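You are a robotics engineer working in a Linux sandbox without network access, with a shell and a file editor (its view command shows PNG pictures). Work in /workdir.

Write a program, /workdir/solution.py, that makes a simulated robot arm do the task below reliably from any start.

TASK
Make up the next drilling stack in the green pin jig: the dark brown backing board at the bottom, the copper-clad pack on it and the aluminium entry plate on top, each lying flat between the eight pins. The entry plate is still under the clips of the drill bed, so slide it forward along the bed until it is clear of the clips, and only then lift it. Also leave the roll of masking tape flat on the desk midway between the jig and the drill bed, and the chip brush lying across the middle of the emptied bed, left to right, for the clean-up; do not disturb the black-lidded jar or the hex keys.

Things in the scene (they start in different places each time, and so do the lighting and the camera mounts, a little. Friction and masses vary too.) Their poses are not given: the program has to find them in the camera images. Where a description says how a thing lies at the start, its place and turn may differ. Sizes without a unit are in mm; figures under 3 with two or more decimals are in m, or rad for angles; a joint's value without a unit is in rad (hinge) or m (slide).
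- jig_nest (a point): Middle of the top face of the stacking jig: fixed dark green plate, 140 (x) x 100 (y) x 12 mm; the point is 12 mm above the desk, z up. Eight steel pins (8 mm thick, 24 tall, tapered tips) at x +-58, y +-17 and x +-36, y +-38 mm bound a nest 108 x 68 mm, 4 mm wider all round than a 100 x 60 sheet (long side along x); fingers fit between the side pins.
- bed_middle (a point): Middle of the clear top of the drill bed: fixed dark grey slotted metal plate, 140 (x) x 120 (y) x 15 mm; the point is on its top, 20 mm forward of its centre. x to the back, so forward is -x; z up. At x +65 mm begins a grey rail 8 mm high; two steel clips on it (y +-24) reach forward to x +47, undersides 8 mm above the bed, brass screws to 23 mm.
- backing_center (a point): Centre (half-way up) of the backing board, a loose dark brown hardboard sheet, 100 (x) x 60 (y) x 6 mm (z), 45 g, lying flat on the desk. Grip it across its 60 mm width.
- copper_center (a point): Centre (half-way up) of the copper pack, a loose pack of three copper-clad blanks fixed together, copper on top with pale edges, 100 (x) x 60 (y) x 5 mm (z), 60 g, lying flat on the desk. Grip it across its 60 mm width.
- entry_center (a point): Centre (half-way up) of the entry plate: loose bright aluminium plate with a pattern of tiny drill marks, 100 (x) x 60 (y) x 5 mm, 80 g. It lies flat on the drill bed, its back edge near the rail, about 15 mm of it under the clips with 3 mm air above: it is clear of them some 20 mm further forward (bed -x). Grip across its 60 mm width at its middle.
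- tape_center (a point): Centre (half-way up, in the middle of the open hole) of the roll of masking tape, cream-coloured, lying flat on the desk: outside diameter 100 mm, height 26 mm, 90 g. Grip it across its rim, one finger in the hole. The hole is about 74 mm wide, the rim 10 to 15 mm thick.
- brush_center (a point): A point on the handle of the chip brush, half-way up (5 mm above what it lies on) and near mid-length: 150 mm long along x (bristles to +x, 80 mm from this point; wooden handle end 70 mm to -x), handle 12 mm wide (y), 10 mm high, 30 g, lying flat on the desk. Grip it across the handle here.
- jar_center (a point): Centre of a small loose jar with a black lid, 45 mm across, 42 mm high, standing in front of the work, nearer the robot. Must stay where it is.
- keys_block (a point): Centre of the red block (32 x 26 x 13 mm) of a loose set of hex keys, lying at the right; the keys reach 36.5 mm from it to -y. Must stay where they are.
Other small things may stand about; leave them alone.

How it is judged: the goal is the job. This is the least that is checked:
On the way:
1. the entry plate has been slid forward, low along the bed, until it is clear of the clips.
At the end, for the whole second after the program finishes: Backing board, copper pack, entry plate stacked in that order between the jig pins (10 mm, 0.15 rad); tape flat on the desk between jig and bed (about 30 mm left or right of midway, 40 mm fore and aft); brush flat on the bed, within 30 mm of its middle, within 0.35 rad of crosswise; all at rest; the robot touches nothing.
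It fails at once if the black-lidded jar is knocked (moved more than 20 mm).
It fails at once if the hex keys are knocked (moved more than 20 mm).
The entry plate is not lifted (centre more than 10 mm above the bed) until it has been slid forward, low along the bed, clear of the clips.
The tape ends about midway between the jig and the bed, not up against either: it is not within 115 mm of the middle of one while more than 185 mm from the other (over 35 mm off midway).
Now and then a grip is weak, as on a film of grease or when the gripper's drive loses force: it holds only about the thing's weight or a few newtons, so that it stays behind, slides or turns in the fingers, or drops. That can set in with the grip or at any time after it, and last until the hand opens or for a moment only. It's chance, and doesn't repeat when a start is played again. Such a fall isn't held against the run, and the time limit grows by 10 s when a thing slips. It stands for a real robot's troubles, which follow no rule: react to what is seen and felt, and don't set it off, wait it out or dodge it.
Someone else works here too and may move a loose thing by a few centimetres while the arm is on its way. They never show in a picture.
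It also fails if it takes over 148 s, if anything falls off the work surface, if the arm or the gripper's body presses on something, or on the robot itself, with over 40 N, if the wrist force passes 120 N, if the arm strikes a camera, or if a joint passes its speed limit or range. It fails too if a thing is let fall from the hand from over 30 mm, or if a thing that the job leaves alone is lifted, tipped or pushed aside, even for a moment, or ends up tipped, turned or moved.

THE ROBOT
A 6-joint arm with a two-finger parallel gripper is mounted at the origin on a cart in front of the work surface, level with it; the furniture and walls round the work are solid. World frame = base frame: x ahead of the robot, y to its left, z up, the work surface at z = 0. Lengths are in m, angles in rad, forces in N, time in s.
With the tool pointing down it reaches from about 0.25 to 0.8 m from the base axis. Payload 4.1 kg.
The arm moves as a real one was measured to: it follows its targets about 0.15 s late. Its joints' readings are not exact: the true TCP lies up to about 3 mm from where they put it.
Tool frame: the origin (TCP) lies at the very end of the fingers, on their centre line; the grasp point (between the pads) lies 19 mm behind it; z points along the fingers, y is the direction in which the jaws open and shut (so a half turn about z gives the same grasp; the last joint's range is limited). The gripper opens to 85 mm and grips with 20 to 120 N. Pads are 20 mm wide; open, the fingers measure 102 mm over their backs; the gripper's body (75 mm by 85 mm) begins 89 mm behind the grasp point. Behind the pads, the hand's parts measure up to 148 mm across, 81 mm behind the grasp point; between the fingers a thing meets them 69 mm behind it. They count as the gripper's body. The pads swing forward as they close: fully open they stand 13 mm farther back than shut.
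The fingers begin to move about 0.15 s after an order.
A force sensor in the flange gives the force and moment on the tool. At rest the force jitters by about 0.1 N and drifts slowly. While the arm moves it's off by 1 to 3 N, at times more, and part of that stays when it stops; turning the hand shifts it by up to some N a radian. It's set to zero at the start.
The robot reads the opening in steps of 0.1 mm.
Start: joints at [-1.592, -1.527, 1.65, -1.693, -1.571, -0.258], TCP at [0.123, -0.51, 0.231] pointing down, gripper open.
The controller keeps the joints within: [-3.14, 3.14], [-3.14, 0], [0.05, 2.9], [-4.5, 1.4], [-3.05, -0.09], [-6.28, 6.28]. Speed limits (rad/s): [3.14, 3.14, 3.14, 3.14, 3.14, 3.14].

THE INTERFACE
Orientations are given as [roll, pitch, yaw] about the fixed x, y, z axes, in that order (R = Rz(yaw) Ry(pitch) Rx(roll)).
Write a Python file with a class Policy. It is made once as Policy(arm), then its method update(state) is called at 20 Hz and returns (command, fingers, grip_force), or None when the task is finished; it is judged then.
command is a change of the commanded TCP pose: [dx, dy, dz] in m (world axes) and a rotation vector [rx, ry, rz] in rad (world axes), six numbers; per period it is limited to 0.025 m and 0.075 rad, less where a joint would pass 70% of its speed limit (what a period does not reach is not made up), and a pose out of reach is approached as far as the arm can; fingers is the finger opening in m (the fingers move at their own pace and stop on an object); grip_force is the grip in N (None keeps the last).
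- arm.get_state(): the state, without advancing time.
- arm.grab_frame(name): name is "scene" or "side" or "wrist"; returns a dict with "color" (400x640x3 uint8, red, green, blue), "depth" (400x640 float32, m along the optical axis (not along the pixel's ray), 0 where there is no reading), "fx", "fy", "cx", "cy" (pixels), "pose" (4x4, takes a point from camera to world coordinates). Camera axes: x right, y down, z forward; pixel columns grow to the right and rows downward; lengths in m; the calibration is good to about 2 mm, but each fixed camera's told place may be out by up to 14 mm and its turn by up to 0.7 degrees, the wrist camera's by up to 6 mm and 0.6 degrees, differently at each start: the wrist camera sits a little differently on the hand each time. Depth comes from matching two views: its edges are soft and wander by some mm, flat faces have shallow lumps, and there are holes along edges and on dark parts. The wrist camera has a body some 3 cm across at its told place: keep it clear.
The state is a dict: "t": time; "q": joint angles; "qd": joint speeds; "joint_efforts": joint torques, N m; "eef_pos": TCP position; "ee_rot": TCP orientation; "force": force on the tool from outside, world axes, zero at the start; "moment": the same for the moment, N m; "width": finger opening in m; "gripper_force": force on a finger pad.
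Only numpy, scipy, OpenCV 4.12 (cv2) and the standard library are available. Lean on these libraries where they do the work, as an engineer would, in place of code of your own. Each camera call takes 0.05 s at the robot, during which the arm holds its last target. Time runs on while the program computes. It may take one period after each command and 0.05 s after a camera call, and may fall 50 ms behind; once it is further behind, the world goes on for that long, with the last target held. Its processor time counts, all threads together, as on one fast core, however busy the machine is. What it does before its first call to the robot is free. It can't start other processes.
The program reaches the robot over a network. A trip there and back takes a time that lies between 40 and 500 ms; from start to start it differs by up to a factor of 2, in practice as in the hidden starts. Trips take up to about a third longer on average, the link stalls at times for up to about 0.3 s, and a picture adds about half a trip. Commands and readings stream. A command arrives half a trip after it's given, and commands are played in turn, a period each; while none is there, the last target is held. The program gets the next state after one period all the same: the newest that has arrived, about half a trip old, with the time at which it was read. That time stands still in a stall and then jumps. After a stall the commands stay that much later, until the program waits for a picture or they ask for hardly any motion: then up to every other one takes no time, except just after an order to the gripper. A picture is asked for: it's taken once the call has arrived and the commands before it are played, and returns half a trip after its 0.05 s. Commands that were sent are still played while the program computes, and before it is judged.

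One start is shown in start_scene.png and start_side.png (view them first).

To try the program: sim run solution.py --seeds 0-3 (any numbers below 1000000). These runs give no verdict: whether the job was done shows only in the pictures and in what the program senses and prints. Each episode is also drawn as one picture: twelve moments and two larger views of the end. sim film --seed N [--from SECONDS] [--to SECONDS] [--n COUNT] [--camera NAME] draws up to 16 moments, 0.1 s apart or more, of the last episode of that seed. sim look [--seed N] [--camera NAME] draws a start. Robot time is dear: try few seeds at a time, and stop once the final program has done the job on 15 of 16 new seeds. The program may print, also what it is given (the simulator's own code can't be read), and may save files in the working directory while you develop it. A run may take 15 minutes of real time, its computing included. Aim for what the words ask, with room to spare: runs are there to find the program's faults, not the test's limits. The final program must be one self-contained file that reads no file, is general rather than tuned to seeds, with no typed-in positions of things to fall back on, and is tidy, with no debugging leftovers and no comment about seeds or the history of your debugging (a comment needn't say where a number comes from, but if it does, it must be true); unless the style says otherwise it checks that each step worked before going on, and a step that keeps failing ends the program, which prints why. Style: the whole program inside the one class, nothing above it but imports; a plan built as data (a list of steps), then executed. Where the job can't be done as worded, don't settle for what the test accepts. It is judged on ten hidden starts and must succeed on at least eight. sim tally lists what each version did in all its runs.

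View /workdir/start_scene.png

View /workdir/start_side.png

```bash
cd /workdir; ls -la; sim --help; sim run --help; sim look --help; nproc; python3 -V
```

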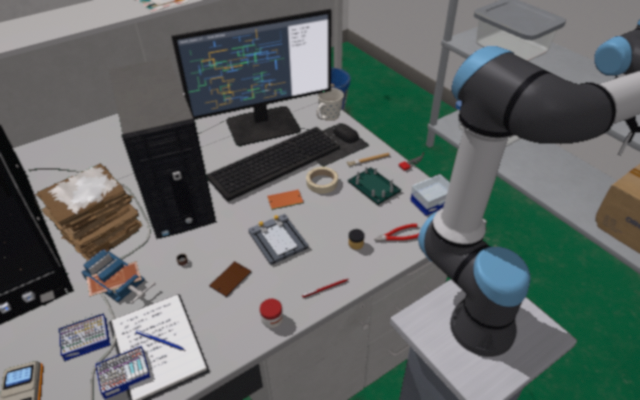

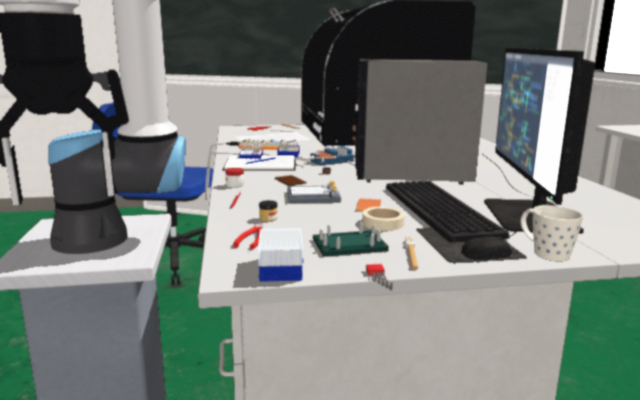

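```text
total 640
drwxr-xr-x  3 agent agent   4096 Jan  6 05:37 .
drwxr-xr-x 23 root  root    4096 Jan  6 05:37 ..
drwxr-xr-x  2 agent agent   4096 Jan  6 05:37 pics
-rw-r--r--  1 agent agent 319565 Jan  1  1970 start_scene.png
-rw-r--r--  1 agent agent 318672 Jan  1  1970 start_side.png
usage: sim [-h] {run,look,film,tally} ...

positional arguments:
  {run,look,film,tally}

options:
  -h, --help            show this help message and exit
usage: sim run [-h] [--seeds SEEDS] [--film] program

positional arguments:
  program

options:
  -h, --help     show this help message and exit
  --seeds SEEDS
  --film
usage: sim look [-h] [--seed SEED] [--camera CAMERA]

options:
  -h, --help       show this help message and exit
  --seed SEED
  --camera CAMERA
4
Python 3.13.15
```

```bash
cd /workdir; sim film --help; sim tally; ls pics; cat > probe.py <<'E'
import numpy as np, pickle, os, time
class Policy:
    def __init__(s, arm):
        s.arm=arm; s.n=0
    def update(s, st):
        out={'st':st}
        for c in ('scene','side','wrist'):
            out[c]=s.arm.grab_frame(c)
            print(c, np.round(out[c]['pose'],3), [out[c][k] for k in ('fx','fy','cx','cy')], out[c].keys(), s.arm.get_state()['t'])
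        print(st)
        os.makedirs('d',exist_ok=True)
        pickle.dump(out,open('d/p%d.pkl'%(time.time()*1000%1e9),'wb'))
        return None
E
sim run probe.py --seeds 0-1; ls d pics
```

```bash
cd /workdir; for s in 1 2 3 4 5 6; do sim look --seed $s --camera scene; done; python3 -c "import numpy,scipy,cv2;print(cv2.__version__)"; python3 -c "import matplotlib"
```

```text
usage: sim film [-h] [--seed SEED] [--from START] [--to STOP] [--n N]
                [--camera CAMERA]

options:
  -h, --help       show this help message and exit
  --seed SEED
  --from START
  --to STOP
  --n N
  --camera CAMERA
no runs yet
seed 0: ran (1.81 s)
  peaks (forces smoothed over 0.04 s; joint_speed as a share of its limit): {'wrist_N': 0.02, 'joint_speed': 0.0}
  printed:
    scene [[-0.568 -0.576  0.588 -0.362]
     [-0.823  0.417 -0.386  0.675]
     [-0.023 -0.703 -0.711  1.083]
     [ 0.     0.     0.     1.   ]] [515.1365682206991, 515.1365682206991, 317.7391975043815, 198.44510926255901] dict_keys(['color', 'depth', 'fx', 'fy', 'cx', 'cy', 'pose']) 0.125
    side [[ 0.979 -0.083  0.186  0.278]
     [-0.201 -0.268  0.942 -1.117]
     [-0.028 -0.96  -0.279  0.415]
     [ 0.     0.     0.     1.   ]] [518.0931443940716, 518.0931443940716, 320.4650128163778, 188.63981069256118] dict_keys(['color', 'depth', 'fx', 'fy', 'cx', 'cy', 'pose']) 0.2667
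    wrist [[-0.972 -0.228 -0.056  0.139]
     [-0.235  0.944  0.23  -0.58 ]
     [ 0.     0.237 -0.972  0.42 ]
     [ 0.     0.     0.     1.   ]] [370.73197184526407, 370.73197184526407, 320.4891601114838, 205.46219354576036] dict_keys(['color', 'depth', 'fx', 'fy', 'cx', 'cy', 'pose']) 0.4667
    {'t': 0.0, 'q': array([-1.592112, -1.527108,  1.649616, -1.6932  , -1.5708  , -0.25812 ]), 'qd': array([ 0.00043479, -0.00041443, -0.0012514 , -0.00042009, -0.00150287,
            0.00025285]), 'joint_efforts': array([ 3.46819065e-02, -2.48608557e+01, -2.29461034e+01, -2.55903690e+00,
           -2.07729652e-03,  1.71656520e-02]), 'eef_pos': array([ 0.12314959, -0.51033226,  0.23115494]), 'ee_rot': array([-3.14156957e+00,  1.01808248e-04, -1.33399200e+00]), 'force': array([0., 0., 0.]), 'moment': array([-4.26964389e-05, -6.00752536e-04,  3.63401457e-04]), 'gripper_force': 0.0, 'width': 0.085412}
seed 1: ran (2.0 s)
  peaks (forces smoothed over 0.04 s; joint_speed as a share of its limit): {'wrist_N': 0.02, 'joint_speed': 0.0}
  printed:
    scene [[-0.529 -0.593  0.606 -0.342]
     [-0.848  0.377 -0.371  0.695]
     [-0.008 -0.711 -0.703  1.078]
     [ 0.     0.     0.     1.   ]] [515.1365682206991, 515.1365682206991, 317.7391975043815, 198.44510926255901] dict_keys(['color', 'depth', 'fx', 'fy', 'cx', 'cy', 'pose']) 0.1667
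    side [[ 0.982 -0.072  0.177  0.296]
     [-0.191 -0.307  0.932 -1.113]
     [-0.013 -0.949 -0.315  0.439]
     [ 0.     0.     0.     1.   ]] [518.0931443940716, 518.0931443940716, 320.4650128163778, 188.63981069256118] dict_keys(['color', 'depth', 'fx', 'fy', 'cx', 'cy', 'pose']) 0.3917
    wrist [[-0.972 -0.228 -0.056  0.139]
     [-0.235  0.944  0.23  -0.58 ]
     [ 0.     0.237 -0.972  0.42 ]
     [ 0.     0.     0.     1.   ]] [370.73197184526407, 370.73197184526407, 320.4891601114838, 205.46219354576036] dict_keys(['color', 'depth', 'fx', 'fy', 'cx', 'cy', 'pose']) 0.6333
    {'t': 0.0, 'q': array([-1.5921  , -1.527096,  1.649604, -1.693212, -1.5708  , -0.258096]), 'qd': array([-2.68980355e-04,  8.16721483e-05, -1.10129630e-03, -3.88877504e-05,
            4.55485574e-04,  1.14084404e-03]), 'joint_efforts': array([  0.04398071, -24.91708547, -22.92488032,  -2.5526688 ,
             0.04530734,   0.03994518]), 'eef_pos': array([ 0.12315553, -0.51033958,  0.23115592]), 'ee_rot': array([-3.14157264e+00,  9.02062690e-05, -1.33400400e+00]), 'force': array([0., 0., 0.]), 'moment': array([0.00696306, 0.00464177, 0.00262376]), 'gripper_force': 0.0, 'width': 0.085412}
2 run
d:
p213869758.pkl
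p213869816.pkl

pics:
```

```text
picture: /workdir/pics/look_1.png
picture: /workdir/pics/look_2.png
picture: /workdir/pics/look_3.png
picture: /workdir/pics/look_4.png
picture: /workdir/pics/look_5.png
picture: /workdir/pics/look_6.png
4.12.0
Traceback (most recent call last):
  File "<string>", line 1, in <module>
    import matplotlib
ModuleNotFoundError: No module named 'matplotlib'
```

```bash
cd /workdir; cat > m.py <<'E'
import cv2,numpy as np
ims=[cv2.imread(f'pics/look_{i}.png') for i in range(1,7)]
print(ims[0].shape)
h,w=ims[0].shape[:2]
ims=[cv2.resize(i[int(h*.28):int(h*.88),int(w*.23):int(w*.77)],(760,528),interpolation=cv2.INTER_CUBIC) for i in ims]
cv2.imwrite('t.png',np.vstack([np.hstack(ims[i:i+2]) for i in (0,2,4)]))
E
python3 m.py
```

View /workdir/t.png

```text
(400, 640, 3)
```

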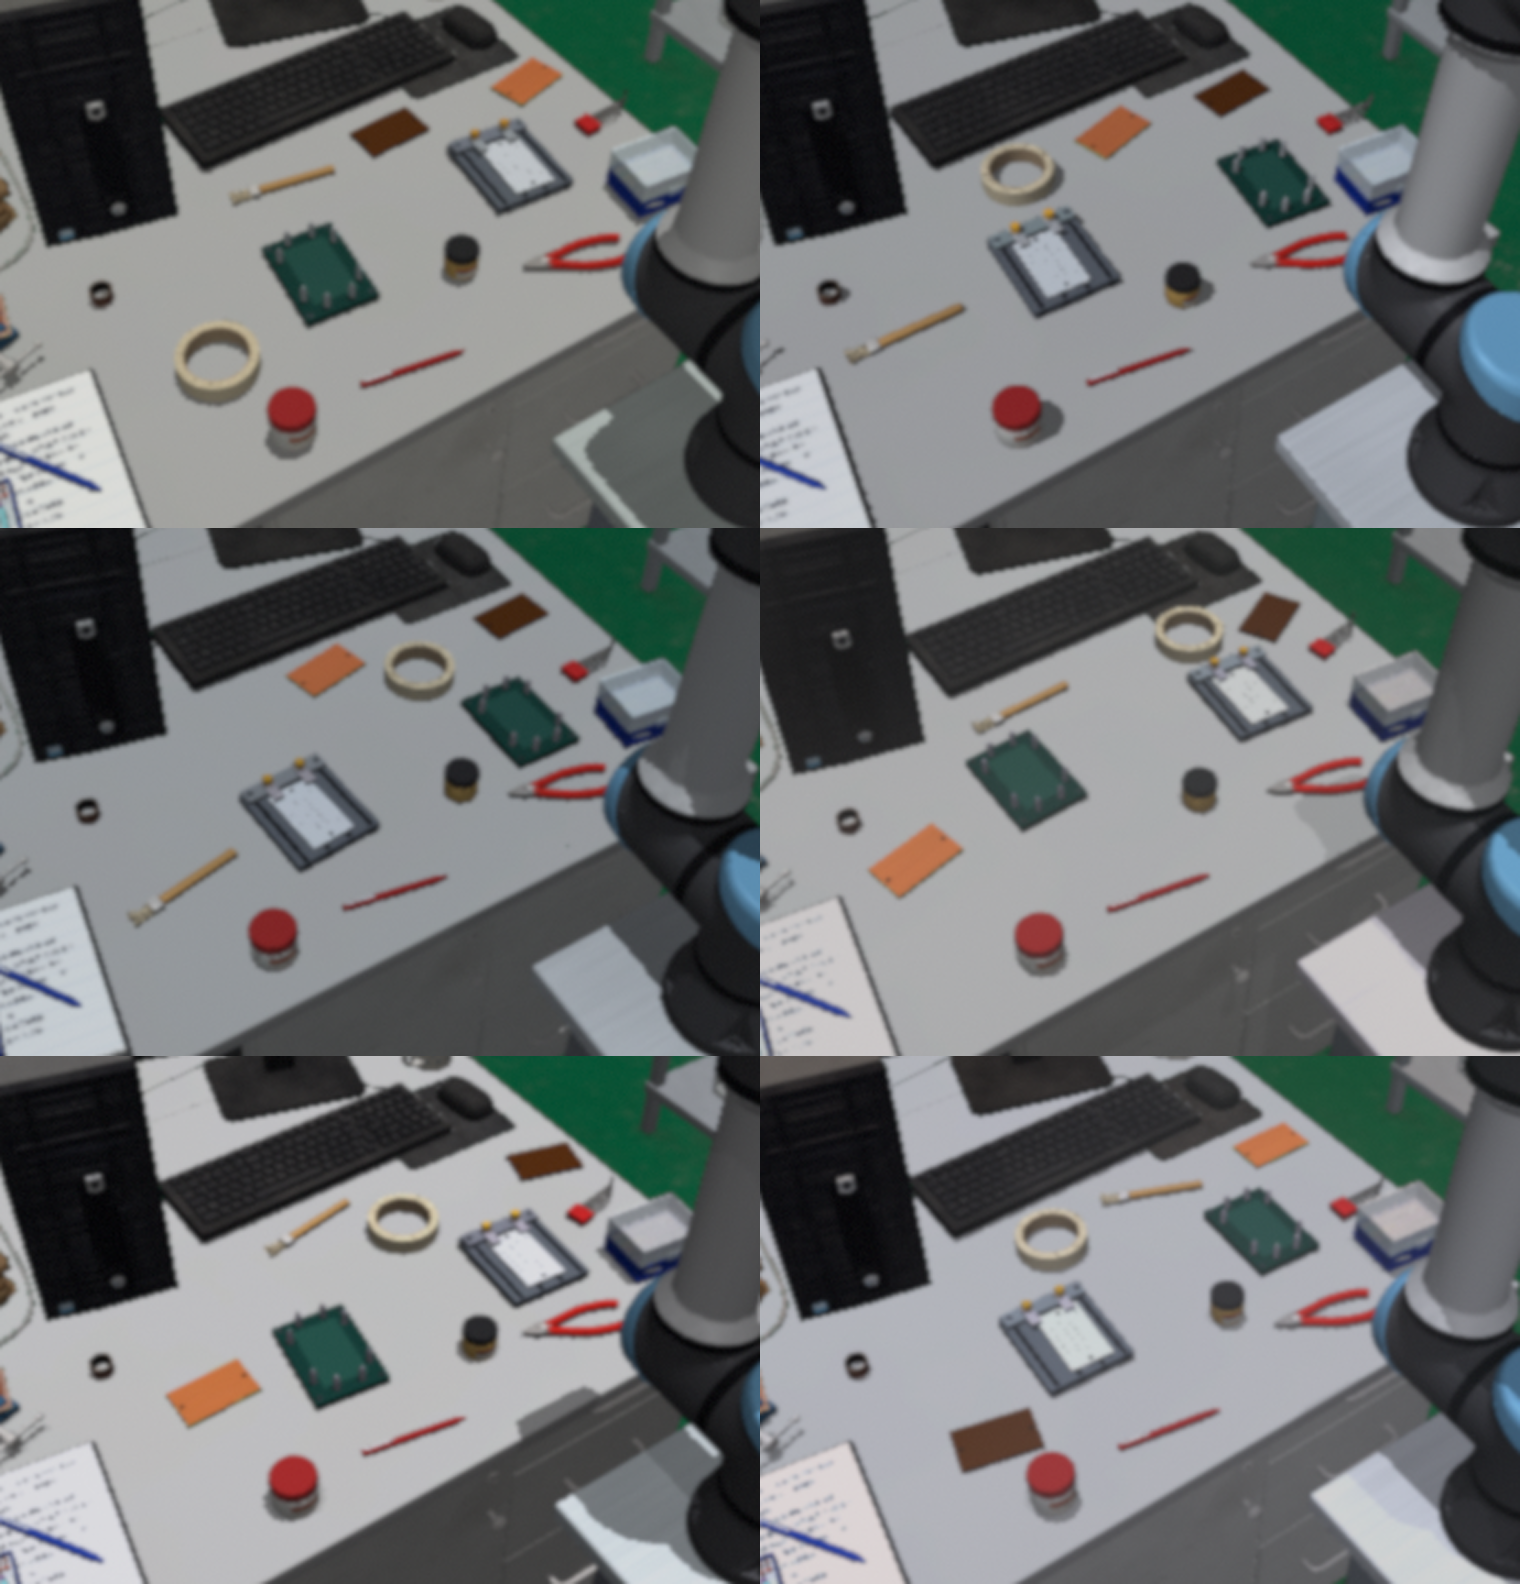

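```bash
cd /workdir; cat > u.py <<'E'
import cv2,numpy as np,pickle,glob
def ortho(f,z=0,x0=0.2,x1=0.95,y0=-0.55,y1=0.55,res=0.001,key='color'):
    xs=np.arange(x1,x0,-res); ys=np.arange(y1,y0,-res)
    X,Y=np.meshgrid(xs,ys,indexing='ij')
    P=np.stack([X,Y,np.full_like(X,z)],-1)
    C=(P-f['pose'][:3,3])@f['pose'][:3,:3]
    u=(C[...,0]/C[...,2]*f['fx']+f['cx']).astype('f4'); v=(C[...,1]/C[...,2]*f['fy']+f['cy']).astype('f4')
    return cv2.remap(f[key],u,v,cv2.INTER_LINEAR)
def cloud(f):
    v,u=np.mgrid[:400,:640]; d=f['depth']
    C=np.stack([(u-f['cx'])/f['fx']*d,(v-f['cy'])/f['fy']*d,d],-1)
    return C@f['pose'][:3,:3].T+f['pose'][:3,3]
def hmap(f,lo=-0.01,hi=0.05):
    z=cloud(f)[...,2]
    im=cv2.applyColorMap(np.clip((z-lo)/(hi-lo)*255,0,255).astype('u1'),cv2.COLORMAP_JET); im[f['depth']==0]=0
    return im
E
cat > m.py <<'E'
from u import *
p=pickle.load(open(sorted(glob.glob('d/p*'))[0],'rb'))
o=ortho(p['scene'])[...,::-1].copy()
for x in np.arange(.2,.95,.1): cv2.line(o,(0,int((.95-x)*1000)),(1100,int((.95-x)*1000)),(0,255,255),1); cv2.putText(o,'%.1f'%x,(0,int((.95-x)*1000)),0,.5,(0,255,255))
for y in np.arange(-.5,.55,.1): cv2.line(o,(int((.55-y)*1000),0),(int((.55-y)*1000),750),(0,255,255),1); cv2.putText(o,'%.1f'%y,(int((.55-y)*1000),15),0,.5,(0,255,255))
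o=np.pad(o,((0,0),(0,1280-o.shape[1]),(0,0)))
cv2.imwrite('t.png',np.vstack([o,np.hstack([hmap(p['scene'],-.03,.06),p['wrist']['color'][...,::-1]])]))
from scipy.spatial.transform import Rotation as R
st=p['st'];T=np.eye(4);T[:3,:3]=R.from_euler('xyz',st['ee_rot']).as_matrix();T[:3,3]=st['eef_pos']
print(np.round(np.linalg.inv(T)@p['wrist']['pose'],4))
E
python3 m.py
```

View /workdir/t.png

```text
[[ 7.000e-04 -9.716e-01 -2.365e-01  7.080e-02]
 [ 1.000e+00  6.000e-04  6.000e-04  1.300e-03]
 [-4.000e-04 -2.365e-01  9.716e-01 -1.884e-01]
 [ 0.000e+00  0.000e+00  0.000e+00  1.000e+00]]
```

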